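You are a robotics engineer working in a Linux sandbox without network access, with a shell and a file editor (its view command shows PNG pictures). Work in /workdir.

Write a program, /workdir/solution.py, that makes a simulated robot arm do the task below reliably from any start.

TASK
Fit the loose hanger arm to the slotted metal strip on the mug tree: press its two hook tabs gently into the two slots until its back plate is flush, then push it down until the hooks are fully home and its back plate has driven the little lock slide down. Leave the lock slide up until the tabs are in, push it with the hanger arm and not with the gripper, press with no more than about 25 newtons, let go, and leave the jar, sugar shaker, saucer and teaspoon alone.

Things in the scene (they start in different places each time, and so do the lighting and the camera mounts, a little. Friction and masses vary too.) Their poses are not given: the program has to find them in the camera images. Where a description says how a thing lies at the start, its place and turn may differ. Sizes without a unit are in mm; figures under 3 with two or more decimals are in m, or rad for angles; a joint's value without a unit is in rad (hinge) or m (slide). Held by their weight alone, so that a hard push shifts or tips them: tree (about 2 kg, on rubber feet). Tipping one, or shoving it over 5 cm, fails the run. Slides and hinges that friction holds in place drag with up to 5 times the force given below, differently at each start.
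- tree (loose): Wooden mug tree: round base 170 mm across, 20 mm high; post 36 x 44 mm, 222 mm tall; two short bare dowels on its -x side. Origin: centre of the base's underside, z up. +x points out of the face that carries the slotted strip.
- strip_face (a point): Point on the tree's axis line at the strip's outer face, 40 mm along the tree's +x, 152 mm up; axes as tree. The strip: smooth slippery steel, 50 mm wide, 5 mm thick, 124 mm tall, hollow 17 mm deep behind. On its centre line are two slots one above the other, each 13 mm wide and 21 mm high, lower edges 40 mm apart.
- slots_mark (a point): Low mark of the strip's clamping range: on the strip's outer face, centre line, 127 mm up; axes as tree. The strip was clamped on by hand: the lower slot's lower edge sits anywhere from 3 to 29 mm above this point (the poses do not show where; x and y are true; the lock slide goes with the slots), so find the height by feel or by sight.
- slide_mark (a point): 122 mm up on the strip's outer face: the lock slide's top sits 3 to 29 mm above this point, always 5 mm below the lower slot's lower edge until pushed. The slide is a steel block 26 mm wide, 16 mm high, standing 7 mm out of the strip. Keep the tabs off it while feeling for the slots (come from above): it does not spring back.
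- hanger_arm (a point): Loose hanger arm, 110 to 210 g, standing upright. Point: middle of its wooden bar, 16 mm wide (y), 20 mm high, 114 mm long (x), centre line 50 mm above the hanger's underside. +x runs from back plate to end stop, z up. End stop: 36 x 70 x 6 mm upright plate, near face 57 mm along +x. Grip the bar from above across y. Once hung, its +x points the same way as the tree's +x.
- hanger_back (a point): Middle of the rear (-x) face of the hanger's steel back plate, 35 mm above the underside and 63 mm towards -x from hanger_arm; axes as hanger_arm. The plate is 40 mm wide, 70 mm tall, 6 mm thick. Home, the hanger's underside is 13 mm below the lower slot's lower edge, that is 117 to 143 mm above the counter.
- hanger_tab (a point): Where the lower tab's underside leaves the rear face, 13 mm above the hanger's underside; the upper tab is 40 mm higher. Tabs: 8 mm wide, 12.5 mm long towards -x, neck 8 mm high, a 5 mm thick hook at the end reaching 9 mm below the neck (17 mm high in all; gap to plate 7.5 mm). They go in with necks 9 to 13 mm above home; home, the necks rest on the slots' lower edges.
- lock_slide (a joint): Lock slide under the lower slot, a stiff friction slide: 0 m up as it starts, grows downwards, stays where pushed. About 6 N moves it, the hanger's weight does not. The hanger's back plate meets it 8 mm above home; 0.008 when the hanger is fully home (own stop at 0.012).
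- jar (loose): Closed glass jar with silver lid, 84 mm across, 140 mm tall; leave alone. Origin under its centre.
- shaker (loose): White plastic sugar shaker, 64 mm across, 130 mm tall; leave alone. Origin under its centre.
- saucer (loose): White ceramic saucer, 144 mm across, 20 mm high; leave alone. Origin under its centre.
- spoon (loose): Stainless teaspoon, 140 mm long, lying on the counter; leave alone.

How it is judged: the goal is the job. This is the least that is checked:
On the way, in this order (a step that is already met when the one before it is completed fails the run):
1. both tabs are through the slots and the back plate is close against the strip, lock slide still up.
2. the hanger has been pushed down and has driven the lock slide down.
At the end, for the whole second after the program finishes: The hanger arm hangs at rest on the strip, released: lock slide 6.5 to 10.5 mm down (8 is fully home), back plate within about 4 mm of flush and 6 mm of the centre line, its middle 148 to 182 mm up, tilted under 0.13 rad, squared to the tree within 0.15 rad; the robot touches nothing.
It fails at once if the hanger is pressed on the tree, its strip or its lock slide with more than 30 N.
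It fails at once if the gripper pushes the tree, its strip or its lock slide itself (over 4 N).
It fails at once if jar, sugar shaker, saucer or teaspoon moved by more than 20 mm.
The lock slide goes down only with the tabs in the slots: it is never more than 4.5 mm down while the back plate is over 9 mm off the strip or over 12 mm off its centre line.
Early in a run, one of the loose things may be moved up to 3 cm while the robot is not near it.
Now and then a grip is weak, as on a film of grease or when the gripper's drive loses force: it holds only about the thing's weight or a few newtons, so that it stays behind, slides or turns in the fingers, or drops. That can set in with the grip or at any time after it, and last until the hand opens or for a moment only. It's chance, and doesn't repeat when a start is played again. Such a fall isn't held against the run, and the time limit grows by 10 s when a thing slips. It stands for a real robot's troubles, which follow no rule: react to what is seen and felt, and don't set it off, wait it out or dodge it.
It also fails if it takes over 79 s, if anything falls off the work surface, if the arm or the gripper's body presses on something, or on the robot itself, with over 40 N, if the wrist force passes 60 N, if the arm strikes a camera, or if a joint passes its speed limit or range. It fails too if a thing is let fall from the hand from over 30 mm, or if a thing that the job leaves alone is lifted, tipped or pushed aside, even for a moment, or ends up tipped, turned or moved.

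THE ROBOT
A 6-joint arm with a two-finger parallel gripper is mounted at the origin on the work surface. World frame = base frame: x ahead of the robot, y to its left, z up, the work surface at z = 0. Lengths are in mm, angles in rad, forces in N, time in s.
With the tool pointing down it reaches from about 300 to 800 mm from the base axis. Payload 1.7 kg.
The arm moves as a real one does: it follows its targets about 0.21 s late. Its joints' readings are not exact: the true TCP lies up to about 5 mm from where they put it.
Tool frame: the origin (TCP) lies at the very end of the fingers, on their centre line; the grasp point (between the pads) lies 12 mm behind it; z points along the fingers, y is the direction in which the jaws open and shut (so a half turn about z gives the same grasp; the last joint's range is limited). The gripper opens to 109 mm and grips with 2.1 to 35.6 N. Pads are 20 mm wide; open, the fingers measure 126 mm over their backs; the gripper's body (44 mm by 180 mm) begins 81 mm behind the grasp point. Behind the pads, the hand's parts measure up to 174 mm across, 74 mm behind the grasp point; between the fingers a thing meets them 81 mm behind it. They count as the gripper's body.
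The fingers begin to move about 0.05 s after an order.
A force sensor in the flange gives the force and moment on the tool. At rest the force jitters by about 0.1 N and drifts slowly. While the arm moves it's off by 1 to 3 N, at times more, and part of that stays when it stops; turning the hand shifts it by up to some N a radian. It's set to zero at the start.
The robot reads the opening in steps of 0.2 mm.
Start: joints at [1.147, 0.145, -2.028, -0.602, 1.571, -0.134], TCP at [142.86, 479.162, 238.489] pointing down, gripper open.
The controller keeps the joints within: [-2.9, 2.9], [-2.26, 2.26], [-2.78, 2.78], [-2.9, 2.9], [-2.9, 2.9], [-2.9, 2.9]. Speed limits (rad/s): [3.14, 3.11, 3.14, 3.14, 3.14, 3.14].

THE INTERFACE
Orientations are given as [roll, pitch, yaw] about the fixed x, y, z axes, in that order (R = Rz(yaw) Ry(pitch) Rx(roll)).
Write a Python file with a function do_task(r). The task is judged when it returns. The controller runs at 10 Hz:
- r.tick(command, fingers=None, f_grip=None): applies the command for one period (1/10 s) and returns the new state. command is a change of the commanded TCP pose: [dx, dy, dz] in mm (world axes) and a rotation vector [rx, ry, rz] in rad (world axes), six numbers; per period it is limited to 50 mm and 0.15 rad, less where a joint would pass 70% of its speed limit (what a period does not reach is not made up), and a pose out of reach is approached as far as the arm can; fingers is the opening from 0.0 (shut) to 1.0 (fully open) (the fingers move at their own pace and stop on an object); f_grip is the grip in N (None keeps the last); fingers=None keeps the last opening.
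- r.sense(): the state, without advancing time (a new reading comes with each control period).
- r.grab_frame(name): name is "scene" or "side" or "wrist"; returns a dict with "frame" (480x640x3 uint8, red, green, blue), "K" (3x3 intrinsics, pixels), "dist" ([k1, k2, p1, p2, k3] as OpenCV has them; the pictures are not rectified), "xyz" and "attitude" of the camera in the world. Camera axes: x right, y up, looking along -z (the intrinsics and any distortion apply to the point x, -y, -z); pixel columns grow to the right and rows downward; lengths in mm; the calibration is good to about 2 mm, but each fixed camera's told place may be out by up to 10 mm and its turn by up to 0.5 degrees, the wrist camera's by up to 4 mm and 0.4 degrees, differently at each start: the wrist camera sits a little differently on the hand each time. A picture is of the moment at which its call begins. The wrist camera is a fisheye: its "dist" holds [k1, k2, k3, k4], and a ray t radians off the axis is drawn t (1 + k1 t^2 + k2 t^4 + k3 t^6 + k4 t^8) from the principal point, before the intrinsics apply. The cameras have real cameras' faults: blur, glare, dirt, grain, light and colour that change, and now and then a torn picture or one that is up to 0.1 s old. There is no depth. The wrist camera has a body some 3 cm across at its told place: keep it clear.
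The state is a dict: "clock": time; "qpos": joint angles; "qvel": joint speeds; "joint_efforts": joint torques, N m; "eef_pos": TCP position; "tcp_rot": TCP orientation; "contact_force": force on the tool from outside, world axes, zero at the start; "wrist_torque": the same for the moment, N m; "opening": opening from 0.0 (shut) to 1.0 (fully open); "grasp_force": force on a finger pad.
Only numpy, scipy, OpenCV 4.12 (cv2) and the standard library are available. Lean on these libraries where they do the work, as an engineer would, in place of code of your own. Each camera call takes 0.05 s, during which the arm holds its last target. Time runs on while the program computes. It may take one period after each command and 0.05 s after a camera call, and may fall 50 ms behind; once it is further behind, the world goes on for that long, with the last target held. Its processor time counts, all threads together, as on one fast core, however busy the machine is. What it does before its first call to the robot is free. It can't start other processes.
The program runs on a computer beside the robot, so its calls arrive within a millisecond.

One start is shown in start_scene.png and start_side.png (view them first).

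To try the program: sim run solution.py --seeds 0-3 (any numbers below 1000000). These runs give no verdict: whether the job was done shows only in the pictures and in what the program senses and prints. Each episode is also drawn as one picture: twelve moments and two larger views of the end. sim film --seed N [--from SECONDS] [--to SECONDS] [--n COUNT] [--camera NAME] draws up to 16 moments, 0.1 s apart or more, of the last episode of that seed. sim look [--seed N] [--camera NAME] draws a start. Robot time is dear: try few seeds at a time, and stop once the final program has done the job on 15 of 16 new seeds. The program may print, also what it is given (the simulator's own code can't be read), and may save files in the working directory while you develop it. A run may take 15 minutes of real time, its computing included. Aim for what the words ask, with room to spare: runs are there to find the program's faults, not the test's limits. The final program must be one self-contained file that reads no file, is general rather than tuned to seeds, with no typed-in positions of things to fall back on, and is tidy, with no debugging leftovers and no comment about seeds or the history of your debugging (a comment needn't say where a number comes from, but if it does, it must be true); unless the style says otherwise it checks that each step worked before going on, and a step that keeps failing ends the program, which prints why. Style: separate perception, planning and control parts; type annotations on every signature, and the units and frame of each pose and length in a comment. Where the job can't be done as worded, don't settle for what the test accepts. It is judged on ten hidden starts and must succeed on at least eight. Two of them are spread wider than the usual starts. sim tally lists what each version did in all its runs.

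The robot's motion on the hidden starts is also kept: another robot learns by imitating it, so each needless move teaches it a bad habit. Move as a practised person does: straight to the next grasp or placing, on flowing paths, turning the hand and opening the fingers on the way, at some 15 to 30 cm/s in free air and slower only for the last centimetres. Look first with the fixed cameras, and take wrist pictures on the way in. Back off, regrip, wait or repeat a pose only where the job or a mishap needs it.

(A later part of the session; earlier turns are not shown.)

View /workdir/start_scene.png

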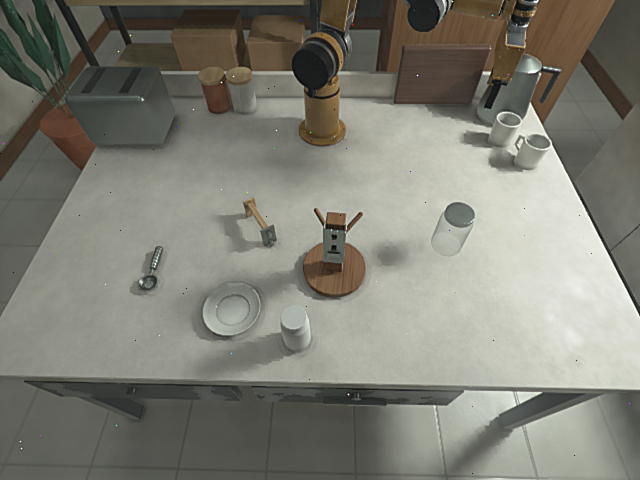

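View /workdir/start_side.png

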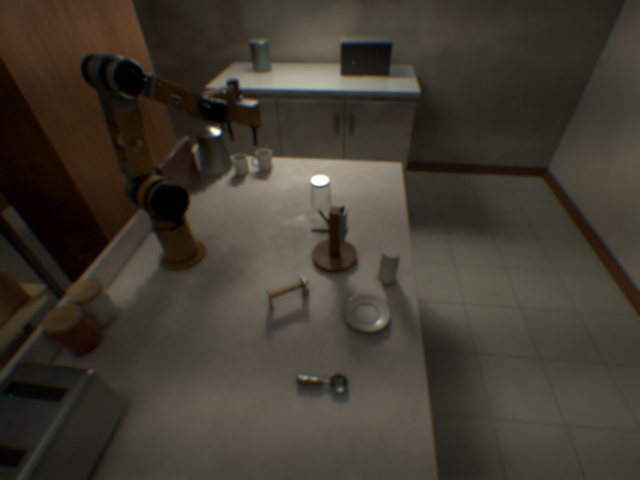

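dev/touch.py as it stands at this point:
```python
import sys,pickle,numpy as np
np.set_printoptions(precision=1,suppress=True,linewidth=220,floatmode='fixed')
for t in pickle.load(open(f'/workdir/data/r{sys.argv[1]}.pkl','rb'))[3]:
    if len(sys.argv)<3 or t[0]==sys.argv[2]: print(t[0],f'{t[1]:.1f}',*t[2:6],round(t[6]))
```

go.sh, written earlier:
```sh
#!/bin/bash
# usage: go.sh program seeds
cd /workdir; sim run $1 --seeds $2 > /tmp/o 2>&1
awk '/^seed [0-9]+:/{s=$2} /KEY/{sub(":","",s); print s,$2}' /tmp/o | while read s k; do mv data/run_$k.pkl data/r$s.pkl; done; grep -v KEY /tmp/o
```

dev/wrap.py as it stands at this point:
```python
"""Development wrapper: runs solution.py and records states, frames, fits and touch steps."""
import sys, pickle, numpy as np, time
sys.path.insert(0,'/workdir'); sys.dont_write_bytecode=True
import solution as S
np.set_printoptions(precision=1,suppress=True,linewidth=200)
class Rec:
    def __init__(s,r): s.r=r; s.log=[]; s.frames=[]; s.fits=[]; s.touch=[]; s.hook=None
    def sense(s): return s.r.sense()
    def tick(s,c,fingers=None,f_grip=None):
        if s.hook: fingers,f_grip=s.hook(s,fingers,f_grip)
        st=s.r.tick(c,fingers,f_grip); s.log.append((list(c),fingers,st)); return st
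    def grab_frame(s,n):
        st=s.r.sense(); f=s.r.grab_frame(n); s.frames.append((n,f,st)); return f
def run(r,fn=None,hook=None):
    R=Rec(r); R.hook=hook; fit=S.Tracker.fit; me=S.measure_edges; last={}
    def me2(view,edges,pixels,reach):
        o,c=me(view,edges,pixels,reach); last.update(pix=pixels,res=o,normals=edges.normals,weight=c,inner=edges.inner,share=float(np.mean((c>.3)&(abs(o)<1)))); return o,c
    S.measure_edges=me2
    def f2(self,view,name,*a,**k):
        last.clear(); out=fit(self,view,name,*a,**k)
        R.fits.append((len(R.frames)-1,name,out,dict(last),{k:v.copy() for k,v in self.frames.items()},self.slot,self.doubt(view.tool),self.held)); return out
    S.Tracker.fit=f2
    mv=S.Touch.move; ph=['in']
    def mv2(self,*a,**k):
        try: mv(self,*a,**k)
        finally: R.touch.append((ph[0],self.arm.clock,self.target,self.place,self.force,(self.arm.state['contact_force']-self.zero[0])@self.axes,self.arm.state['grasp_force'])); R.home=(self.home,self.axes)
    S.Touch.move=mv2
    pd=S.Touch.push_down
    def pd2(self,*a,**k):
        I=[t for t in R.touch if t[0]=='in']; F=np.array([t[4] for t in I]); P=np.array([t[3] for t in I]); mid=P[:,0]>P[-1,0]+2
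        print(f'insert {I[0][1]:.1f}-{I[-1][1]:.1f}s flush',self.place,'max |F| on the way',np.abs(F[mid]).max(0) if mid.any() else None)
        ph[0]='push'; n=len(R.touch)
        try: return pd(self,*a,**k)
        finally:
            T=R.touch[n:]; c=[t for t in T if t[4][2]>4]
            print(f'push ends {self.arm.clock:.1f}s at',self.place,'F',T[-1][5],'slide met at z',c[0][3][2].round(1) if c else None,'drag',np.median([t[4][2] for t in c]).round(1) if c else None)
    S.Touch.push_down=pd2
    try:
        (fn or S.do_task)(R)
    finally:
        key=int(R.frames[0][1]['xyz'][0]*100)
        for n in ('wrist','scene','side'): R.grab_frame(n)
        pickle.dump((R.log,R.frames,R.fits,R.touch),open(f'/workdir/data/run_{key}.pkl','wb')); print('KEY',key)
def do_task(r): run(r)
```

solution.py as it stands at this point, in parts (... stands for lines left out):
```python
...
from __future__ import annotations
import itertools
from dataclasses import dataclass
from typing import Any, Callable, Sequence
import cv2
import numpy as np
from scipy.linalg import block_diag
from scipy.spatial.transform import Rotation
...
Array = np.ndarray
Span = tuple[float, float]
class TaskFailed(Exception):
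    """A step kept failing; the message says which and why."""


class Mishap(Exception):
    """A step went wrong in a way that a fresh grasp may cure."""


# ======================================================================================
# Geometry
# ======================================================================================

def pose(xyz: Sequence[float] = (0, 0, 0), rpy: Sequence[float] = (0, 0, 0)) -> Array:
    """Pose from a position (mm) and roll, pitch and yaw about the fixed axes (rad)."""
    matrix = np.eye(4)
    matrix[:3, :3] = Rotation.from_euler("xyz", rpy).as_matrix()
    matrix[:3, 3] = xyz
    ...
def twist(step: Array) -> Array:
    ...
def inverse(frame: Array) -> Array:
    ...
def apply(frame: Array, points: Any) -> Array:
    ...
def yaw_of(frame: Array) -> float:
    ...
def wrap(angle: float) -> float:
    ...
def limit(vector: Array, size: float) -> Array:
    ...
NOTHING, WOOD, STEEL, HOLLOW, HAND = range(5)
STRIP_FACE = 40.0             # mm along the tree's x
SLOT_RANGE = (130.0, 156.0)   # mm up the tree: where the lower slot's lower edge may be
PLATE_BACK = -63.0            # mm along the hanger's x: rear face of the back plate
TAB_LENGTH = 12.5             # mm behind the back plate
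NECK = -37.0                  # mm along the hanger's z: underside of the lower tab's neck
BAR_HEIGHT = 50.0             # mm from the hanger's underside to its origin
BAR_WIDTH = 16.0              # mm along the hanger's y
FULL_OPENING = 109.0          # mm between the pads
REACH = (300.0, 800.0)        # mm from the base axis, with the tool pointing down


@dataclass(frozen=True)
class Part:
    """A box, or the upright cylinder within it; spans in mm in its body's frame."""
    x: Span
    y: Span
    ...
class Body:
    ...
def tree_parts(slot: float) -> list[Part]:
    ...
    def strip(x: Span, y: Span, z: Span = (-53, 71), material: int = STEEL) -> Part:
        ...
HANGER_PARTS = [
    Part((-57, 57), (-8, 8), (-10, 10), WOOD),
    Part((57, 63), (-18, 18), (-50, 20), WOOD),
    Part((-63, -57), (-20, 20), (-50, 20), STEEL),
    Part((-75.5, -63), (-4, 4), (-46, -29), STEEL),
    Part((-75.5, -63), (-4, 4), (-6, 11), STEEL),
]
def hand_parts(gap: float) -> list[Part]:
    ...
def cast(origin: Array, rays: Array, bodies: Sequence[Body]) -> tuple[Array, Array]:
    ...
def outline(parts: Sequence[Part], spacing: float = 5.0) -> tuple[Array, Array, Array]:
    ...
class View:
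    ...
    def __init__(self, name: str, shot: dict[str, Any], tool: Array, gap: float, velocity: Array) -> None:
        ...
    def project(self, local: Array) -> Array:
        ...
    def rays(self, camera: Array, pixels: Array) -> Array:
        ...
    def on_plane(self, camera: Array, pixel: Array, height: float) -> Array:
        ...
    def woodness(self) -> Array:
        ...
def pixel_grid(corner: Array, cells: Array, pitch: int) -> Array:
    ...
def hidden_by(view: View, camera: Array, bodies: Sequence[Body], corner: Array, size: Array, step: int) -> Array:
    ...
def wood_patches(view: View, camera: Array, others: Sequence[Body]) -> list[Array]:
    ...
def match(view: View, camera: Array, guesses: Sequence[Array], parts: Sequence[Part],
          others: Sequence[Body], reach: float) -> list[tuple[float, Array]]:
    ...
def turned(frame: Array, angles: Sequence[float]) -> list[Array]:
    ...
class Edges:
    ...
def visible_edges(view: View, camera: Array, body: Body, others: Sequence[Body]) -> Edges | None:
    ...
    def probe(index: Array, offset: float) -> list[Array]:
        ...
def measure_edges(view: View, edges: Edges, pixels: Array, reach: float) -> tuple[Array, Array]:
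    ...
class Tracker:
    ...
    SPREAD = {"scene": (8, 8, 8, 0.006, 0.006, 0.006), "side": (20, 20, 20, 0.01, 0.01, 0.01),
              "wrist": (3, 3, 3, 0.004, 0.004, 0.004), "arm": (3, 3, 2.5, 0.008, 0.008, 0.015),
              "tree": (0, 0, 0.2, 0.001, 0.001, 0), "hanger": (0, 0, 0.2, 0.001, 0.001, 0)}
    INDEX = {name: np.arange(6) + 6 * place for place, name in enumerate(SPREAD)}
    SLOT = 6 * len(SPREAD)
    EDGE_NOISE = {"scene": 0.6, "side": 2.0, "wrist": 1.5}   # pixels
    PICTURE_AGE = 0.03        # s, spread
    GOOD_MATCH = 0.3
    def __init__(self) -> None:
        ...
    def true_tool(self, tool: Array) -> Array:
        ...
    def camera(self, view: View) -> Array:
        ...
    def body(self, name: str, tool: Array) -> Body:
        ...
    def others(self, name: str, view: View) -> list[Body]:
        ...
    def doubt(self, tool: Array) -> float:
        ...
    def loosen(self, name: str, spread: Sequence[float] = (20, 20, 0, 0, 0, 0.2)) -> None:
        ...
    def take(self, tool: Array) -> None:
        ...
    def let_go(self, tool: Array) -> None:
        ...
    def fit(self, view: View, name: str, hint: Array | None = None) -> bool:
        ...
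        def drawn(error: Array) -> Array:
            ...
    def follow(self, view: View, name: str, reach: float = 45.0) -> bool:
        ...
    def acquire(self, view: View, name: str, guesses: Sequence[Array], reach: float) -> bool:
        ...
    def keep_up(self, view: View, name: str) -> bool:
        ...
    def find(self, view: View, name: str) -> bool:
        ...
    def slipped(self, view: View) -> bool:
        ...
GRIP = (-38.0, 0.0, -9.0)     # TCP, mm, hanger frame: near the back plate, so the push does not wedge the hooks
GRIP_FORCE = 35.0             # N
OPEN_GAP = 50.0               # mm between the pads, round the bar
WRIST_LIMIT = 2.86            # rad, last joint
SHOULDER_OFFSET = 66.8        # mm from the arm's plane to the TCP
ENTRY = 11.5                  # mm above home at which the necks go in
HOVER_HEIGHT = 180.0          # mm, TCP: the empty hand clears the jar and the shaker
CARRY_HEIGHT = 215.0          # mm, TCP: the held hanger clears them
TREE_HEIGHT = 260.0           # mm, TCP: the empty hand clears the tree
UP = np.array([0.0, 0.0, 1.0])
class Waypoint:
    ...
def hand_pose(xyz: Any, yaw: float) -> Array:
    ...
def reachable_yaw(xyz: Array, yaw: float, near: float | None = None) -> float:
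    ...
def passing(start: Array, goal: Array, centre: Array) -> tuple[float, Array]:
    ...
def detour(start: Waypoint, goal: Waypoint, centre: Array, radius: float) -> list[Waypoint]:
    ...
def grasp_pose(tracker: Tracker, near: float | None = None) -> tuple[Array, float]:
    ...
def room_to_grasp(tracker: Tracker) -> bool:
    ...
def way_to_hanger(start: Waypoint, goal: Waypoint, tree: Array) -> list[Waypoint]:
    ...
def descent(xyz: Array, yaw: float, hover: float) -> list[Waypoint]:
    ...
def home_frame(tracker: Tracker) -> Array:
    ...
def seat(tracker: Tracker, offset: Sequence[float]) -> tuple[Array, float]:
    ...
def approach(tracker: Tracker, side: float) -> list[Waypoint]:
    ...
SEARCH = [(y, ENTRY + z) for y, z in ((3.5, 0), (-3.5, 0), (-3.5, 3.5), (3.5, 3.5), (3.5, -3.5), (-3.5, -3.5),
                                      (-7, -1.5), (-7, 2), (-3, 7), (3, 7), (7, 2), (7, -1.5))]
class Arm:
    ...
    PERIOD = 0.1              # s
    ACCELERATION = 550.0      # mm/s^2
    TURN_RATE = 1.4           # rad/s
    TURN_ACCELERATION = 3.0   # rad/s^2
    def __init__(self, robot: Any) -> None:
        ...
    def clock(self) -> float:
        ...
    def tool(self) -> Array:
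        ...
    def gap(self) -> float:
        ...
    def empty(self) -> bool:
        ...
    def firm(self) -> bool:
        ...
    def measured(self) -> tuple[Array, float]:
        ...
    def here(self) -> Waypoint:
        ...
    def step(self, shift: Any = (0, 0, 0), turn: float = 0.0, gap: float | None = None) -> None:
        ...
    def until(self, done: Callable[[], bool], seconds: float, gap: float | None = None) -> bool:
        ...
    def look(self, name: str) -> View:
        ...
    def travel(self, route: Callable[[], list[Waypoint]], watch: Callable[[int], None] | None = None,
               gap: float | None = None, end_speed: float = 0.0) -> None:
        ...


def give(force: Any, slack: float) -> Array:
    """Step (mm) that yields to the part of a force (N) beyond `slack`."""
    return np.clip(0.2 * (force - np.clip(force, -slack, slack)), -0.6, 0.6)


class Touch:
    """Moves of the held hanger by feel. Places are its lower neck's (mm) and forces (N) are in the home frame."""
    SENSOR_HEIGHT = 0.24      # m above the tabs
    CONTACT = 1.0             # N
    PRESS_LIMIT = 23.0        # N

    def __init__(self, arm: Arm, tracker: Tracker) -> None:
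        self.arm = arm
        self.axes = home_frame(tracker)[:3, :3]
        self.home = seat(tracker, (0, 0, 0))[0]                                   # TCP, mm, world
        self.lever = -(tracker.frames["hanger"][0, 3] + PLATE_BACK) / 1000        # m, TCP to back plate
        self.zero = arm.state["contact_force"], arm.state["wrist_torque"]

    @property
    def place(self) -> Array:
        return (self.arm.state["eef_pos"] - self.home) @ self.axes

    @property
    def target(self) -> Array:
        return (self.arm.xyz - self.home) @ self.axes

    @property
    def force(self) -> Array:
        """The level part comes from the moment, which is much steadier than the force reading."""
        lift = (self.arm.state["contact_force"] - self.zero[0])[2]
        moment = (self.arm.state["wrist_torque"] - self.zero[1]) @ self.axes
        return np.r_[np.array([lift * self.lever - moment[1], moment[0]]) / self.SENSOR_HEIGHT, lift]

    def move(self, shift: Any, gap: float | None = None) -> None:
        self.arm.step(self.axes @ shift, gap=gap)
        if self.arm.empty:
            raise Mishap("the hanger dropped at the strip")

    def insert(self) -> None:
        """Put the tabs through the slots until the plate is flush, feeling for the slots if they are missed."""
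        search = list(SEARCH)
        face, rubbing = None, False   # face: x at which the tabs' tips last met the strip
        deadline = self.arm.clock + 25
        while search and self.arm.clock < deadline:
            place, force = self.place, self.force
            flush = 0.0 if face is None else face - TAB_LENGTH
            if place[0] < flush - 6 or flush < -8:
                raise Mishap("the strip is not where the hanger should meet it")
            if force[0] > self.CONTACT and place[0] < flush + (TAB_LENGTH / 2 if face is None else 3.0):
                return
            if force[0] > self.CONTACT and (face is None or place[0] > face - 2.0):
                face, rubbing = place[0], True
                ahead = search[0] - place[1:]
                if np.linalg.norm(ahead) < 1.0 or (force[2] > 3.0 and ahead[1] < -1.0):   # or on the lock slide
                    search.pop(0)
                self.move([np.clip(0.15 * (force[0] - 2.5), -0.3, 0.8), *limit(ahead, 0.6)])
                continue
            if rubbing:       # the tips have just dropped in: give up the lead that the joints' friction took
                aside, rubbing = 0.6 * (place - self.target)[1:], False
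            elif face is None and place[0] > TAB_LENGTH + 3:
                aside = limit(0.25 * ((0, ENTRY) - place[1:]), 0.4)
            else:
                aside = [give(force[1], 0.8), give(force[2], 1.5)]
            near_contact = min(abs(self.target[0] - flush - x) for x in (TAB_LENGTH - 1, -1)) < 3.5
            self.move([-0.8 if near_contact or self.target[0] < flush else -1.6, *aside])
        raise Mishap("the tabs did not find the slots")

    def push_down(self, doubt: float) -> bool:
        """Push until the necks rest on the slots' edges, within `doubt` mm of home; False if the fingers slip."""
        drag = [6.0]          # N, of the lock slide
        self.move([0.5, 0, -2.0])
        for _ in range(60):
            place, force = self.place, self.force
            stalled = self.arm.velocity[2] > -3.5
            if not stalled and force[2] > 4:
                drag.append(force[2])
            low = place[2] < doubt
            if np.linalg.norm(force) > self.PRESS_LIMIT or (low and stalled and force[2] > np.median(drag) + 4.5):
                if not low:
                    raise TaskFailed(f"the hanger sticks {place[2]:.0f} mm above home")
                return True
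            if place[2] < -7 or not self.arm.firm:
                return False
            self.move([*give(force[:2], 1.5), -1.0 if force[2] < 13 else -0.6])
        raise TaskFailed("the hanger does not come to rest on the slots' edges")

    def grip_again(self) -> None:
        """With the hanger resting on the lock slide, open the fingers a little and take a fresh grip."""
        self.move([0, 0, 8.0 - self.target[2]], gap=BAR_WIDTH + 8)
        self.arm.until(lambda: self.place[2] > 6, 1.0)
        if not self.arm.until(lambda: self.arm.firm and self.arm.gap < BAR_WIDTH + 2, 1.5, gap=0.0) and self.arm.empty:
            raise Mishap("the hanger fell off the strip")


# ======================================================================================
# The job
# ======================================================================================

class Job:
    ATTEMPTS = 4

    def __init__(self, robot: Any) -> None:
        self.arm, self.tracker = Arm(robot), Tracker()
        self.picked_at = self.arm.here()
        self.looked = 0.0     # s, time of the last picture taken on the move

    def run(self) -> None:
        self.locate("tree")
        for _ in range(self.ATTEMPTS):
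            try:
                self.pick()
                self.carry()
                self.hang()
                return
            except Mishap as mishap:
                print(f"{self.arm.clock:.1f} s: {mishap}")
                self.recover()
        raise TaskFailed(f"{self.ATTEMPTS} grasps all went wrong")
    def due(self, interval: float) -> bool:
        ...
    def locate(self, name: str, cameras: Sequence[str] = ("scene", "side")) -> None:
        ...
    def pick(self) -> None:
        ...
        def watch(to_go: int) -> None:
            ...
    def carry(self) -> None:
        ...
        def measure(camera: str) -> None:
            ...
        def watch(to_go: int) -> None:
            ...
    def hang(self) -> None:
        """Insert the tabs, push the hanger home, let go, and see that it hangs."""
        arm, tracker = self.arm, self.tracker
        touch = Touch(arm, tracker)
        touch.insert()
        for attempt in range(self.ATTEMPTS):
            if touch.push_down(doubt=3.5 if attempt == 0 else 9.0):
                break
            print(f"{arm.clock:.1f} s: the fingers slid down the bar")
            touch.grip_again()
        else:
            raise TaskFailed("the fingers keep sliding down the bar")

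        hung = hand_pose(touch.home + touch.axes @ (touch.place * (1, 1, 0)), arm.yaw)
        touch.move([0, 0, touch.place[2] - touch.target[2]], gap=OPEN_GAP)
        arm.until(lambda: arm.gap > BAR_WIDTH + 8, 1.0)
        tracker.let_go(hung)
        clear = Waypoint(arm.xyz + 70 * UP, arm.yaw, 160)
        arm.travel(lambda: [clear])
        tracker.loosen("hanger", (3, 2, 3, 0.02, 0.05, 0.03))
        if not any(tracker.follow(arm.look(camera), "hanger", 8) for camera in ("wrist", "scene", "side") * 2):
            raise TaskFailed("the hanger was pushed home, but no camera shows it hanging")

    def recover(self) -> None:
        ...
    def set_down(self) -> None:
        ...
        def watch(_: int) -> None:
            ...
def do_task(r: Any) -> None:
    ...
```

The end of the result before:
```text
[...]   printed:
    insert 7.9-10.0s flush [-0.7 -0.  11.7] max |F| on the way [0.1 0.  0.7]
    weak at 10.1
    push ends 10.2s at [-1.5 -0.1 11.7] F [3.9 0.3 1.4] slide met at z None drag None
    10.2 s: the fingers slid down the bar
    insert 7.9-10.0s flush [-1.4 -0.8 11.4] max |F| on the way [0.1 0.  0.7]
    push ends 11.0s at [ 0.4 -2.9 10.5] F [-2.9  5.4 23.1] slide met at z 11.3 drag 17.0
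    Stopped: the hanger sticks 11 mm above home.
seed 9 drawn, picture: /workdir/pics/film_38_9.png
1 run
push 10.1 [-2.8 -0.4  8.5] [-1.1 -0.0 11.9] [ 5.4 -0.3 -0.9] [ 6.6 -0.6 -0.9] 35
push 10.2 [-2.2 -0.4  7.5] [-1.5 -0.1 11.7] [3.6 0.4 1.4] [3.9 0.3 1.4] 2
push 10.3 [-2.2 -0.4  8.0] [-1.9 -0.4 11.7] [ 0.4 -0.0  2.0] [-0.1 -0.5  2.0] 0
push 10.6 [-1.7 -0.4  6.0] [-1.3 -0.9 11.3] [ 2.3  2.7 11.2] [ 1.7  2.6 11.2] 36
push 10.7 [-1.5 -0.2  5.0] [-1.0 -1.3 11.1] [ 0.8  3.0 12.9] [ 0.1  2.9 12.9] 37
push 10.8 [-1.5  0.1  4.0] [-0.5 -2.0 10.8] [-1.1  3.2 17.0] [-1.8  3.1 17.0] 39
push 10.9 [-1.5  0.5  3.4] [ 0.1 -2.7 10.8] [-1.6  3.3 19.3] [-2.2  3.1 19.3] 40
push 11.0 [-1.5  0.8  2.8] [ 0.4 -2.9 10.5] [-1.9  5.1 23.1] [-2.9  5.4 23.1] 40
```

```bash
cd /workdir; sim film --seed 9 --from 9.9 --to 11.4 --n 16 --camera side; sim film --seed 11 --from 5.5 --to 12.5 --n 16 --camera side; cd dev; python3 - <<'E'
import pickle,numpy as np
np.set_printoptions(precision=1,suppress=True,linewidth=220,floatmode='fixed')
for s,a,b in ((9,9.9,11.2),(11,5.3,12)):
    log=pickle.load(open(f'/workdir/data/r{s}.pkl','rb'))[0]
    for c,f,st in log:
        if a<st['clock']<b: print(f"{st['clock']:.2f}",np.array(c[:3]),f,st['eef_pos'],st['contact_force'],st['wrist_torque']*100,f"gap {st['opening']*109:.1f} g {st['grasp_force']:.1f}")
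E
```

```text
picture: /workdir/pics/part_0_9.png
picture: /workdir/pics/part_1_11.png
10.00 [-0.8 -0.2  0.0] None [ 459.7 -198.9  183.4] [ 3.6 -0.2 -3.3] [ 21.0 -89.6   6.4] gap 15.9 g 35.0
10.10 [ 0.5  0.1 -2.0] None [ 459.4 -199.0  183.7] [ 5.1 -0.3 -3.4] [  24.7 -123.5    5.0] gap 15.9 g 35.0
10.20 [ 0.6  0.1 -1.0] None [ 458.9 -199.2  183.5] [ 2.2 -0.1 -1.1] [ 28.6 -71.6   6.5] gap 16.0 g 2.1
10.30 [0.0 0.0 0.5] 0.22018348623853212 [ 458.6 -199.6  183.4] [-1.4 -1.9 -0.5] [-0.9  1.0  3.4] gap 19.2 g 0.0
10.40 [0 0 0] 0.0 [ 458.8 -199.7  183.4] [ 0.1 -2.0  0.3] [ -4.9 -24.5   6.2] gap 20.0 g 0.7
10.50 [0 0 0] 0.0 [ 459.2 -199.8  183.2] [0.1 1.1 6.5] [ 54.9 -24.5   3.0] gap 15.7 g 36.0
10.60 [ 0.5  0.1 -2.0] None [ 459.4 -199.9  183.1] [-0.5  1.6  8.7] [69.3 -4.4  0.8] gap 15.7 g 36.4
10.70 [ 0.1  0.3 -1.0] None [ 459.8 -200.2  182.9] [-2.1  1.5 10.4] [64.0 38.0  0.6] gap 15.7 g 37.3
10.80 [-0.1  0.3 -1.0] None [ 460.4 -200.7  182.6] [-4.0  1.2 14.5] [56.8 93.3 -2.4] gap 15.7 g 39.0
10.90 [-0.1  0.3 -0.6] None [ 461.1 -201.3  182.5] [-4.3  1.2 16.8] [ 55.0 111.3  -3.4] gap 15.7 g 39.6
11.00 [-0.1  0.4 -0.6] None [ 461.4 -201.5  182.3] [-5.6  3.2 20.6] [ 90.3 138.9  -9.8] gap 15.7 g 40.5
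5.36 [ 0.0  0.0 12.4] None [ 562.0 -216.0   42.0] [0.7 1.9 3.0] [ 5.4 19.0 -1.5] gap 15.9 g 34.8
5.46 [ 0.0  0.0 13.8] None [ 561.4 -215.7   43.0] [ 1.7  1.4 -2.4] [ 0.2 -5.9 -0.6] gap 15.9 g 34.8
5.56 [ 0.0  0.0 19.3] None [ 560.4 -215.2   51.0] [ 2.2  2.1 -2.0] [-0.8 -5.8 -0.5] gap 15.9 g 34.8
5.66 [ 0.0  0.0 22.0] None [ 560.9 -215.4   66.5] [ 1.7  2.0 -3.5] [-0.9 -4.3 -0.9] gap 15.9 g 34.8
5.76 [ 0.0  0.0 22.0] None [ 561.5 -215.8   85.3] [ 1.3 -0.6 -1.7] [-0.1 -5.0 -0.6] gap 15.9 g 34.8
5.86 [ 0.0  0.0 22.0] None [ 561.9 -216.0  106.1] [ 2.2  0.4 -0.3] [-0.2 -4.7 -1.2] gap 15.9 g 34.8
5.96 [ 0.0  0.0 22.0] None [ 562.2 -216.1  127.9] [ 1.9  1.2 -2.0] [-0.3 -4.5 -1.4] gap 15.9 g 34.8
6.11 [ 3.0  6.2 22.7] None [ 562.9 -216.5  159.7] [0.9 1.9 0.3] [-1.5  1.3 -0.9] gap 16.0 g 9.9
6.21 [-0.1 -0.3 -5.5] None [ 562.7 -216.1  175.9] [ 1.6  2.1 -0.7] [-1.0 -1.0 -0.8] gap 15.9 g 35.0
6.31 [ -0.3  -0.6 -11.0] None [ 564.3 -215.0  188.2] [ 1.6  1.5 -0.5] [-0.9 -4.8 -0.7] gap 15.9 g 35.0
6.41 [ -0.4  -0.8 -16.0] None [ 564.8 -213.4  189.1] [2.2 1.3 0.6] [-1.6 -8.2 -0.5] gap 15.9 g 35.0
6.51 [ -0.4  -0.8 -16.0] None [ 565.3 -212.9  181.9] [ 1.2  2.2 -0.8] [-1.3 -5.5 -0.6] gap 15.9 g 35.0
6.61 [ -0.4  -0.8 -16.0] None [ 564.5 -212.5  167.0] [ 1.0  2.3 -0.6] [-0.2 -2.6 -1.1] gap 15.9 g 35.0
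6.71 [ -0.4  -0.8 -16.0] None [ 564.2 -212.3  151.0] [ 3.3  2.0 -2.7] [-0.2 -4.2 -0.7] gap 15.9 g 35.0
6.81 [ -0.4  -0.8 -16.0] None [ 564.2 -212.4  135.3] [ 2.9  3.5 -1.8] [ 0.2 -3.1 -1.2] gap 15.9 g 35.0
6.91 [ -0.3  -0.7 -13.1] None [ 564.2 -212.4  119.5] [3.4 0.3 0.3] [-1.2 -3.7 -1.2] gap 15.9 g 35.0
7.01 [-0.2 -0.5 -9.3] None [ 563.6 -212.9  104.1] [ 1.5  1.7 -0.6] [-0.7 -4.1 -1.1] gap 15.9 g 35.0
7.11 [-0.1 -0.1 -2.4] None [ 563.0 -213.3   91.1] [ 1.1  1.5 -1.1] [-1.0 -3.7 -0.8] gap 15.9 g 35.0
7.21 [-0.0 -0.0 -3.0] None [ 562.4 -213.9   82.3] [ 1.5  1.4 -1.4] [-0.5 -4.1 -1.0] gap 15.9 g 35.0
7.31 [-0.0 -0.0 -3.0] None [ 562.2 -214.8   77.8] [ 1.5  1.4 -1.0] [-1.5 -2.9 -1.6] gap 15.9 g 35.0
7.41 [-0.0 -0.0 -3.0] None [ 562.2 -215.4   74.7] [ 1.5  1.3 -1.2] [-1.2 -2.7 -0.9] gap 15.9 g 35.0
7.51 [-0.0 -0.0 -3.0] None [ 562.0 -215.7   71.3] [ 1.3  2.0 -0.8] [-1.1 -4.1 -0.8] gap 15.9 g 35.0
7.61 [-0.0 -0.0 -3.0] None [ 561.8 -215.8   67.9] [ 1.2  1.6 -1.4] [-0.5 -3.3 -0.7] gap 15.9 g 35.0
7.71 [-0.0 -0.0 -3.0] None [ 561.6 -215.8   64.6] [ 1.7  1.7 -0.6] [-0.4 -3.2 -1.1] gap 15.9 g 35.0
7.81 [-0.0 -0.0 -3.0] None [ 561.7 -215.9   61.6] [3.1 1.7 2.6] [ 3.3  8.6 -2.6] gap 15.9 g 35.0
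7.91 [-0.0 -0.0 -3.0] None [ 562.5 -216.3   59.6] [2.9 1.4 5.3] [ 2.2 15.8 -2.3] gap 15.9 g 35.0
8.01 [-0.0 -0.0 -3.0] None [ 562.5 -216.2   56.7] [2.9 1.7 5.2] [-1.3 15.9 -1.2] gap 15.9 g 35.0
8.11 [-0.0 -0.0 -3.0] None [ 562.3 -216.2   53.3] [3.6 1.8 5.1] [-3.0 18.3 -1.1] gap 15.9 g 35.0
8.21 [-0.0 -0.0 -3.0] None [ 561.9 -215.9   49.7] [3.3 1.4 4.8] [-4.0 18.8 -0.0] gap 15.9 g 35.0
8.31 [-0.0 -0.0 -2.0] None [ 561.6 -215.8   46.3] [3.8 1.4 4.5] [-3.4 19.6 -0.6] gap 15.9 g 35.0
8.41 [0 0 0] None [ 562.2 -216.2   44.6] [-2.0  2.1 17.2] [ 13.1 114.9  -2.9] gap 15.9 g 35.0
8.51 [0 0 0] None [ 563.0 -216.6   44.6] [-3.1  2.6 20.8] [ 21.4 135.0  -2.4] gap 15.9 g 35.0
8.61 [0 0 0] 0.45871559633027525 [ 562.4 -216.3   43.2] [1.5 1.1 1.0] [-2.4  0.4 -1.3] gap 19.2 g 0.0
8.71 [0 0 0] 0.45871559633027525 [ 561.3 -215.8   40.8] [1.3 1.6 0.1] [-0.0  1.7 -0.8] gap 32.9 g 0.0
8.81 [0 0 0] 0.45871559633027525 [ 561.2 -215.7   40.4] [1.6 1.7 0.6] [-1.9  0.5 -0.9] gap 46.7 g 0.0
8.91 [0.0 0.0 5.5] None [ 561.2 -215.7   40.4] [1.5 1.4 0.2] [-0.6  1.0 -1.6] gap 49.5 g 0.0
9.01 [ 0.0  0.0 11.0] None [ 560.1 -215.2   39.7] [ 1.7  1.0 -0.2] [-0.8  1.7 -0.8] gap 50.0 g 0.0
9.11 [ 0.0  0.0 16.5] None [ 559.4 -214.8   44.4] [ 1.3  0.6 -0.9] [-0.6  0.3 -1.2] gap 50.0 g 0.0
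9.21 [ 0.0  0.0 19.4] None [ 559.5 -214.8   56.4] [ 3.3 -0.3  0.5] [-1.6 -0.4 -0.8] gap 50.0 g 0.0
9.31 [ 0.0  0.0 15.7] None [ 559.1 -214.6   72.0] [ 1.1  2.7 -0.3] [-0.3  1.4 -1.4] gap 50.0 g 0.0
9.41 [ 0.0  0.0 12.0] None [ 559.7 -215.0   89.3] [ 1.9  2.3 -0.6] [-1.1  0.5 -0.4] gap 50.0 g 0.0
9.51 [0.0 0.0 8.0] None [ 560.1 -215.2  104.9] [ 2.7  1.7 -1.1] [-0.7  0.0 -1.8] gap 50.0 g 0.0
9.61 [0.0 0.0 1.7] None [ 560.2 -215.2  117.0] [1.5 1.9 0.1] [-0.4  1.1 -1.8] gap 50.0 g 0.0
9.82 [  0.1   0.0 -12.4] 0.45871559633027525 [ 561.0 -215.6  128.2] [1.7 1.5 0.4] [-0.5  0.9 -0.9] gap 50.0 g 0.0
9.97 [  0.5   0.1 -22.7] 0.45871559633027525 [ 561.8 -216.1  125.7] [1.0 2.1 0.8] [-0.4  2.1 -1.7] gap 50.0 g 0.0
10.07 [ 0.1  0.0 -9.6] 0.45871559633027525 [ 564.2 -217.3  117.1] [2.6 1.1 2.3] [-1.7 -0.1 -1.6] gap 50.0 g 0.0
10.22 [  0.0  -0.0 -13.5] 0.45871559633027525 [ 562.6 -216.4   95.1] [ 2.5  1.3 -1.1] [-1.2  1.8 -0.8] gap 50.0 g 0.0
10.32 [ 0.0 -0.0 -9.0] 0.45871559633027525 [ 562.9 -216.6   85.6] [2.7 1.3 0.4] [-0.7  1.4 -1.3] gap 50.0 g 0.0
10.47 [  0.1  -0.0 -13.5] 0.45871559633027525 [ 562.2 -216.3   70.3] [ 2.5  2.6 -0.1] [-0.7  2.3 -1.2] gap 50.0 g 0.0
10.57 [ 0.0 -0.0 -7.8] 0.45871559633027525 [ 562.6 -216.5   62.0] [2.6 1.9 0.3] [-1.4  0.5 -1.1] gap 50.0 g 0.0
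10.67 [ 0.0 -0.0 -1.4] 0.45871559633027525 [ 562.4 -216.3   52.2] [1.7 1.8 1.0] [-0.3  0.8 -0.2] gap 50.0 g 0.0
10.77 [0 0 0] None [ 561.6 -216.0   44.5] [ 1.7  1.4 -0.4] [-0.7  2.0 -1.0] gap 50.0 g 0.0
10.87 [0 0 0] 0.0 [ 561.7 -216.0   41.8] [1.6 1.6 0.4] [-0.8  1.5 -1.0] gap 46.7 g 0.0
10.97 [0 0 0] 0.0 [ 562.1 -216.2   41.7] [2.0 1.6 0.9] [-1.3  1.6 -0.3] gap 33.0 g 0.0
11.07 [0 0 0] 0.0 [ 562.3 -216.3   41.7] [1.7 1.5 0.7] [-0.9  1.3 -0.7] gap 17.5 g 0.0
11.17 [0 0 0] 0.0 [ 562.4 -216.4   41.7] [1.0 1.7 2.3] [ 3.9 16.0 -1.1] gap 15.9 g 35.0
11.32 [ 0.0  0.0 12.4] None [ 562.5 -216.4   41.8] [0.7 1.6 4.1] [ 6.7 22.6 -1.1] gap 15.9 g 35.0
11.42 [ 0.0  0.0 13.8] None [ 561.9 -216.0   42.6] [ 1.0  1.1 -2.4] [-1.6 -5.9 -1.0] gap 15.9 g 35.0
11.52 [ 0.0  0.0 19.2] None [ 560.9 -215.1   50.5] [ 1.7  2.0 -2.3] [-1.1 -5.0 -0.7] gap 15.9 g 35.0
11.62 [ 0.0  0.0 22.0] None [ 560.6 -214.8   65.3] [ 2.1  1.9 -2.0] [-1.7 -6.6 -0.8] gap 15.9 g 35.0
11.72 [ 0.0  0.0 22.0] None [ 559.7 -214.3   82.7] [ 2.8  0.7 -1.4] [ 0.1 -3.5 -0.7] gap 15.9 g 35.0
11.82 [ 0.0  0.0 22.0] None [ 560.3 -214.6  103.5] [ 3.2  0.4 -1.1] [-0.5 -5.0 -0.9] gap 15.9 g 35.0
11.92 [ 0.0  0.0 22.0] None [ 560.7 -214.8  125.3] [ 1.2  2.0 -1.4] [-0.9 -5.1 -1.4] gap 15.9 g 35.0
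```

View /workdir/pics/part_0_9.png

View /workdir/pics/part_1_11.png

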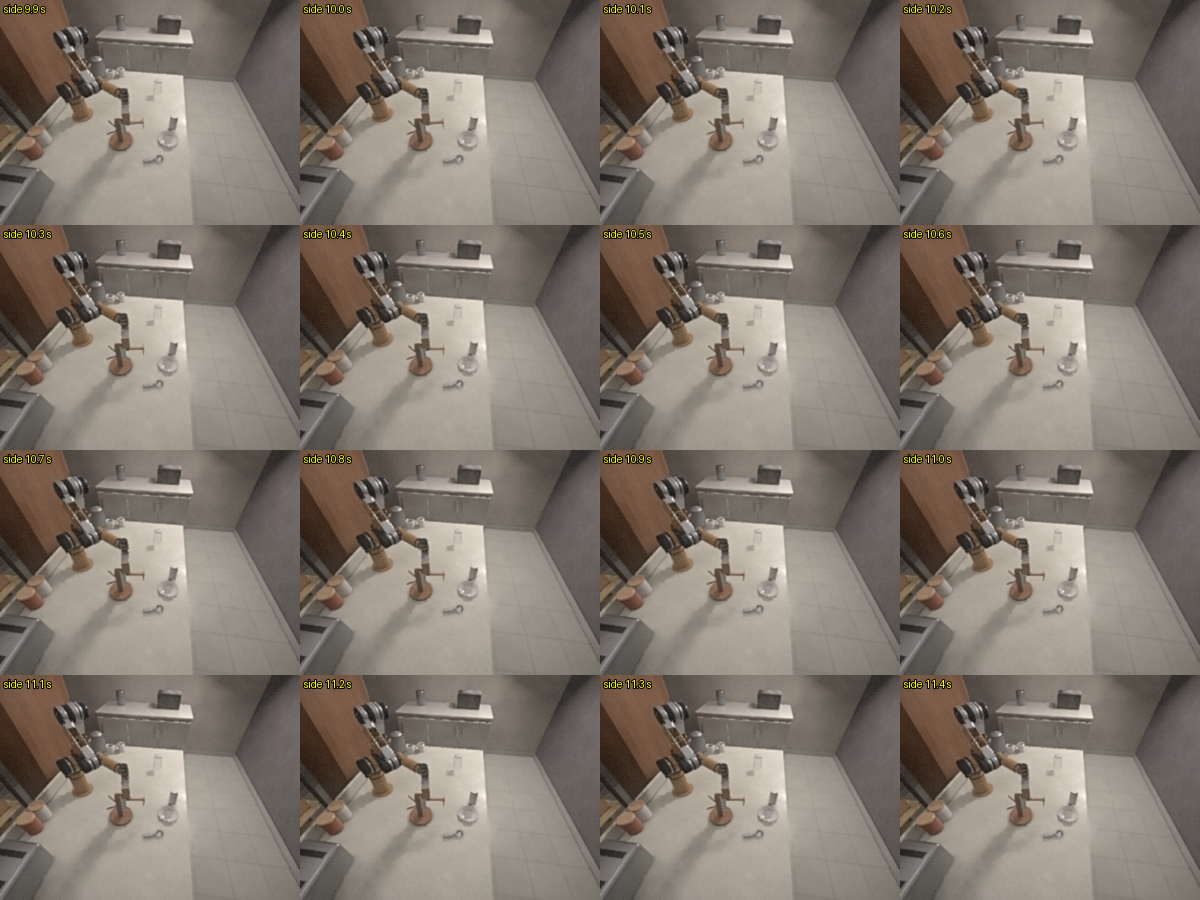

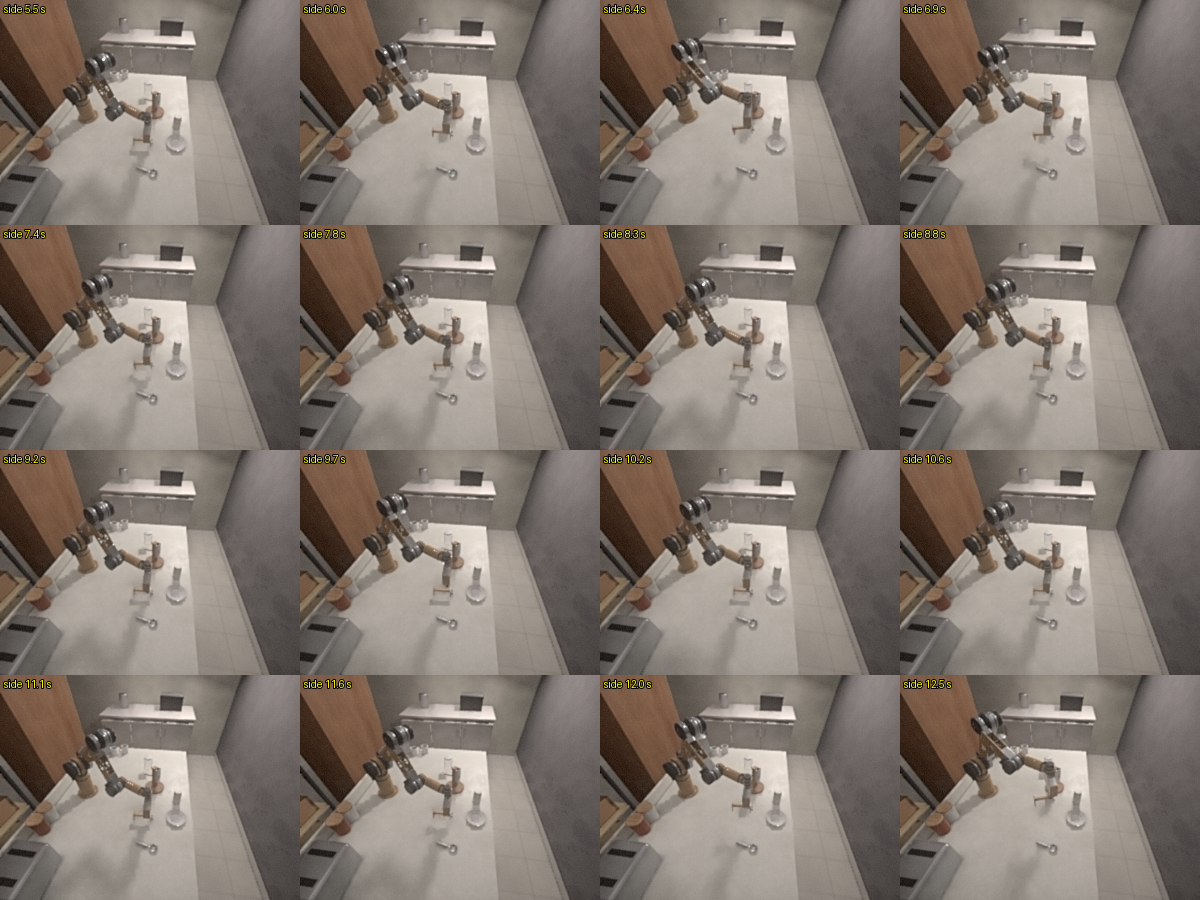

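```bash
cd /workdir; python3 - <<'E'
s=open('solution.py').read()
a=s.index('class Touch:'); b=s.index('# ======================================================================================\n# The job')
s=s[:a]+'''class Touch:
    """Moves of the held hanger by feel. Places are its lower neck's (mm) and forces (N) are in the home frame."""
    SENSOR_HEIGHT = 0.24      # m above the tabs
    LEVER = (GRIP[0] - PLATE_BACK) / 1000   # m, TCP to back plate
    CONTACT = 1.0             # N
    FIRM_PUSH = 19.0          # N
    PRESS_LIMIT = 22.0        # N

    def __init__(self, arm: Arm, tracker: Tracker) -> None:
        self.arm = arm
        self.axes = home_frame(tracker)[:3, :3]
        self.home = seat(tracker, (0, 0, 0))[0]        # TCP, mm, world
        self.zero = arm.state["contact_force"], arm.state["wrist_torque"]
        self.weak = False                              # the grip has faltered since it was taken

    @property
    def place(self) -> Array:
        return (self.arm.state["eef_pos"] - self.home) @ self.axes

    @property
    def target(self) -> Array:
        return (self.arm.xyz - self.home) @ self.axes

    @property
    def force(self) -> Array:
        """The level part comes from the moment, which is much steadier than the force reading."""
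        lift = (self.arm.state["contact_force"] - self.zero[0])[2]
        moment = (self.arm.state["wrist_torque"] - self.zero[1]) @ self.axes
        return np.r_[np.array([lift * self.LEVER - moment[1], moment[0]]) / self.SENSOR_HEIGHT, lift]

    def move(self, shift: Any, gap: float | None = None) -> None:
        self.arm.step(self.axes @ shift, gap=gap)
        self.weak |= not self.arm.firm
        if self.arm.empty:
            raise Mishap("the hanger dropped at the strip")

    def anchor(self, out: float) -> None:
        """The tabs are in the slots with the plate `out` mm off the strip: reckon places from here on."""
        self.home = self.home + self.axes @ (self.place - (out, 0, ENTRY))

    def insert(self) -> None:
        """Put the tabs through the slots until the plate is flush, feeling for the slots if they are missed."""
        search = list(SEARCH)
        face, rubbing = None, False   # face: x at which the tabs' tips last met the strip
        deadline = self.arm.clock + 25
        while search and self.arm.clock < deadline:
            place, force = self.place, self.force
            flush = 0.0 if face is None else face - TAB_LENGTH
            if place[0] < flush - 6 or flush < -8:
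                raise Mishap("the strip is not where the hanger should meet it")
            if self.weak and place[0] > flush + TAB_LENGTH - 3:
                raise Mishap("the grip has gone weak")
            if self.weak:     # the slots hold the tabs, so a fresh grip can be taken here
                return self.anchor(place[0] - flush)
            if force[0] > self.CONTACT and place[0] < flush + (TAB_LENGTH / 2 if face is None else 3.0):
                return self.anchor(0.0)
            if force[0] > self.CONTACT and (face is None or place[0] > face - 2.0):
                face, rubbing = place[0], True
                ahead = search[0] - place[1:]
                if np.linalg.norm(ahead) < 1.0 or (force[2] > 3.0 and ahead[1] < -1.0):   # or on the lock slide
                    search.pop(0)
                self.move([np.clip(0.15 * (force[0] - 2.5), -0.3, 0.8), *limit(ahead, 0.6)])
                continue
            if rubbing:       # the tips have just dropped in: give up the lead that the joints' friction took
                aside, rubbing = 0.6 * (place - self.target)[1:], False
            elif face is None and place[0] > TAB_LENGTH + 3:
                aside = limit(0.25 * ((0, ENTRY) - place[1:]), 0.4)
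            else:
                aside = [give(force[1], 0.8), give(force[2], 1.5)]
            near_contact = min(abs(self.target[0] - flush - x) for x in (TAB_LENGTH - 1, -1)) < 3.5
            self.move([-0.8 if near_contact or self.target[0] < flush else -1.6, *aside])
        raise Mishap("the tabs did not find the slots")

    def push_down(self, doubt: float) -> bool:
        """Push until the necks rest on the slots' edges; False if the grip fails or they stop over `doubt` mm up."""
        drag: list[float] = []    # N, while the lock slide moves
        shift = [-0.4 * self.target[0], 0, -2.0]
        while not self.weak and self.place[2] > -5 and self.target[2] > -20:
            self.move(shift)
            force, low = self.force, self.place[2] < doubt
            stalled = self.arm.velocity[2] > -3.5
            if not stalled and force[2] > 4:
                drag.append(force[2])
            enough = np.median(drag) + 5.0 if len(drag) > 3 else self.FIRM_PUSH
            if np.linalg.norm(force) > self.PRESS_LIMIT or (low and stalled and force[2] > enough):
                return low
            shift = [*give(force[:2], 1.5), -1.0 if force[2] < 13 else -0.6]
        return False

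    def pin(self, press: float) -> None:
        """Advance until the hand presses with `press` N or the fingers' sides must be at the back plate."""
        plate = PLATE_BACK + 6 + PAD_WIDTH / 2 - GRIP[0]
        while self.force[0] < press and self.target[0] > plate - 4.5:
            self.move([-1.2, 0, np.clip(ENTRY - 3.5 - self.target[2], -1.0, 3.0)])

    def grip_again(self) -> None:
        """Take a fresh grip while the fingers' sides keep the back plate from tipping off the strip."""
        self.pin(4.5)
        self.move([0, 0, ENTRY - 3.5 - self.target[2]], gap=BAR_WIDTH + 8)
        self.arm.until(lambda: self.arm.gap > BAR_WIDTH + 6, 0.5)
        self.pin(2.0)
        self.arm.until(lambda: self.place[2] > ENTRY - 6, 0.5)
        self.arm.until(lambda: self.arm.firm or self.arm.empty, 1.0, gap=0.0)
        self.weak = False


'''+s[b:]
s=s.replace("FULL_OPENING = 109.0          # mm between the pads\n","FULL_OPENING = 109.0          # mm between the pads\nPAD_WIDTH = 20.0              # mm along the tool's x\n")
s=s.replace('''            if touch.push_down(doubt=3.5 if attempt == 0 else 9.0):
                break
            print(f"{arm.clock:.1f} s: the fingers slid down the bar")
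            touch.grip_again()
        else:
            raise TaskFailed("the fingers keep sliding down the bar")

        hung = hand_pose(touch.home + touch.axes @ (touch.place * (1, 1, 0)), arm.yaw)
''','''            # After a fresh grip there is no telling how far the lock slide had gone already.
            if touch.push_down(doubt=4.0 if attempt == 0 else np.inf):
                break
            print(f"{arm.clock:.1f} s: the push did not take the hanger home")
            touch.grip_again()
        else:
            raise TaskFailed("the fingers keep slipping on the bar")

''').replace("tracker.let_go(hung)","tracker.let_go(hand_pose(touch.home, arm.yaw))")
s=s.replace("shift = [-0.4 * self.target[0], 0, -2.0]","shift = [0.4 * (self.place - self.target)[0], 0, -2.0]")
open('solution.py','w').write(s)
E
python3 - <<'E'
s=open('/workdir/dev/wrap.py').read()
s=s.replace("""            T=R.touch[n:]; c=""","""            T=R.touch[n:] or R.touch[-1:]; c=""")
open('/workdir/dev/wrap.py','w').write(s)
E
dev/go.sh dev/h_regrip.py 9;  python3 dev/touch.py 9 push
```

```text
seed 9: ran (15.4 s, 0.05 s of it while the program computed)
  peaks (forces smoothed over 0.04 s; joint_speed as a share of its limit): {'wrist_N': 21.81, 'joint_speed': 0.46}
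  printed:
    insert 7.9-10.0s flush [ 0.   0.  11.5] max |F| on the way [0.1 0.  0.7]
    weak at 10.1
    push ends 10.2s at [-0.7 -0.1 11.6] F [4.  0.5 0.8] slide met at z None drag None
    10.2 s: the push did not take the hanger home
    insert 7.9-10.0s flush [-11.   -0.    8.6] max |F| on the way [0.1 0.  0.7]
    push ends 13.0s at [-8.9 -3.   0.2] F [-4.   4.5 21.9] slide met at z 8.1 drag 12.7
    The hanger arm is home.
seed 9 drawn, picture: /workdir/pics/film_39_9.png
1 run
push 10.1 [-1.6 -0.4  8.3] [-0.4 -0.0 11.8] [ 5.4 -0.3 -0.9] [ 6.5 -0.6 -0.9] 35
push 10.2 [-1.0 -0.4  7.3] [-0.7 -0.1 11.6] [3.6 0.5 0.8] [4.0 0.5 0.8] 2
push 10.3 [-2.2 -0.4  8.0] [-0.6 -0.1 11.7] [ 2.9  0.5 -0.0] [ 3.5  0.2 -0.0] 2
push 10.4 [-3.4 -0.4  8.0] [-0.7 -0.2 11.4] [3.2 0.0 0.9] [ 3.8 -0.3  0.9] 2
push 10.5 [-4.6 -0.4  8.0] [-1.2 -0.2 10.8] [3.7 0.0 1.1] [3.9 0.0 1.1] 2
push 10.6 [-5.8 -0.4  8.0] [-2.7 -0.1  9.7] [ 3.7 -0.1  1.4] [ 4.1 -0.2  1.4] 2
push 10.7 [-7.0 -0.4  8.0] [-4.1  0.0  8.6] [ 3.7 -0.1  1.0] [ 4.1 -0.2  1.0] 2
push 10.8 [-8.2 -0.4  8.0] [-5.1 -0.2  8.0] [3.2 0.7 4.9] [3.1 0.5 4.9] 2
push 10.9 [-9.4 -0.4  8.0] [-6.5 -0.1  7.3] [ 4.0 -0.1  3.8] [ 4.6 -0.5  3.8] 2
push 11.0 [-10.6  -0.4   8.0] [-8.0  0.1  7.3] [ 3.5 -0.8  1.6] [ 4.1 -1.2  1.6] 2
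push 11.1 [-11.8  -0.4   8.0] [-9.3  0.2  7.6] [ 6.0 -0.8 -0.5] [ 7.1 -1.0 -0.5] 4
push 11.2 [-11.8  -0.4   8.0] [-10.2   0.4   7.9] [ 6.2 -0.7  0.0] [ 7.4 -1.5  0.0] 4
push 11.6 [-11.5  -0.4   6.0] [-11.0  -0.0   8.6] [ 6.6 -0.2  1.8] [ 7.6 -0.6  1.8] 36
push 11.7 [-10.9  -0.4   5.0] [-11.0  -0.0   8.6] [5.7 0.3 0.6] [ 7.0 -0.2  0.6] 36
push 11.8 [-10.3  -0.4   4.0] [-11.0  -0.1   8.6] [ 4.8  0.5 -0.4] [ 6.1  0.5 -0.4] 36
push 11.9 [-9.7 -0.4  3.0] [-10.7  -0.5   8.3] [3.7 1.0 2.5] [4.2 0.6 2.5] 37
push 12.0 [-9.2 -0.4  2.0] [-10.2  -1.4   8.1] [-0.3  2.6 12.9] [-1.1  1.8 12.9] 38
push 12.1 [-9.2 -0.2  1.0] [-9.9 -1.8  7.3] [-0.7  2.5 12.3] [-1.7  2.1 12.3] 38
push 12.2 [-9.2  0.0  0.0] [-9.5 -2.3  6.6] [-0.7  2.3 12.4] [-1.6  1.8 12.4] 38
push 12.3 [-9.2  0.2 -1.0] [-9.3 -2.5  5.9] [-0.7  2.2 12.7] [-1.4  1.8 12.7] 38
push 12.4 [-9.2  0.4 -2.0] [-9.3 -2.5  4.9] [-0.5  2.0 12.7] [-1.3  1.7 12.7] 38
push 12.5 [-9.2  0.5 -3.0] [-9.3 -2.5  4.0] [-0.4  1.9 12.7] [-1.4  1.3 12.7] 38
push 12.6 [-9.2  0.5 -4.0] [-9.4 -2.5  3.0] [-0.3  1.8 12.4] [-1.0  1.1 12.4] 38
push 12.7 [-9.2  0.6 -5.0] [-9.4 -2.4  2.1] [-0.2  1.7 12.8] [-1.0  0.8 12.8] 38
push 12.8 [-9.2  0.6 -6.0] [-9.4 -2.4  1.1] [-0.2  1.6 12.6] [-1.7  1.1 12.6] 38
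push 12.9 [-9.2  0.6 -7.0] [-9.3 -2.5  0.3] [-0.7  2.7 16.8] [-2.1  1.9 16.8] 39
push 13.0 [-9.2  0.9 -7.6] [-8.9 -3.0  0.2] [-2.4  5.1 21.9] [-4.0  4.5 21.9] 41
push 13.1 [-9.2  0.9  0.2] [-9.2 -2.5 -1.0] [2.1 0.4 4.7] [1.7 1.1 4.7] 1
```

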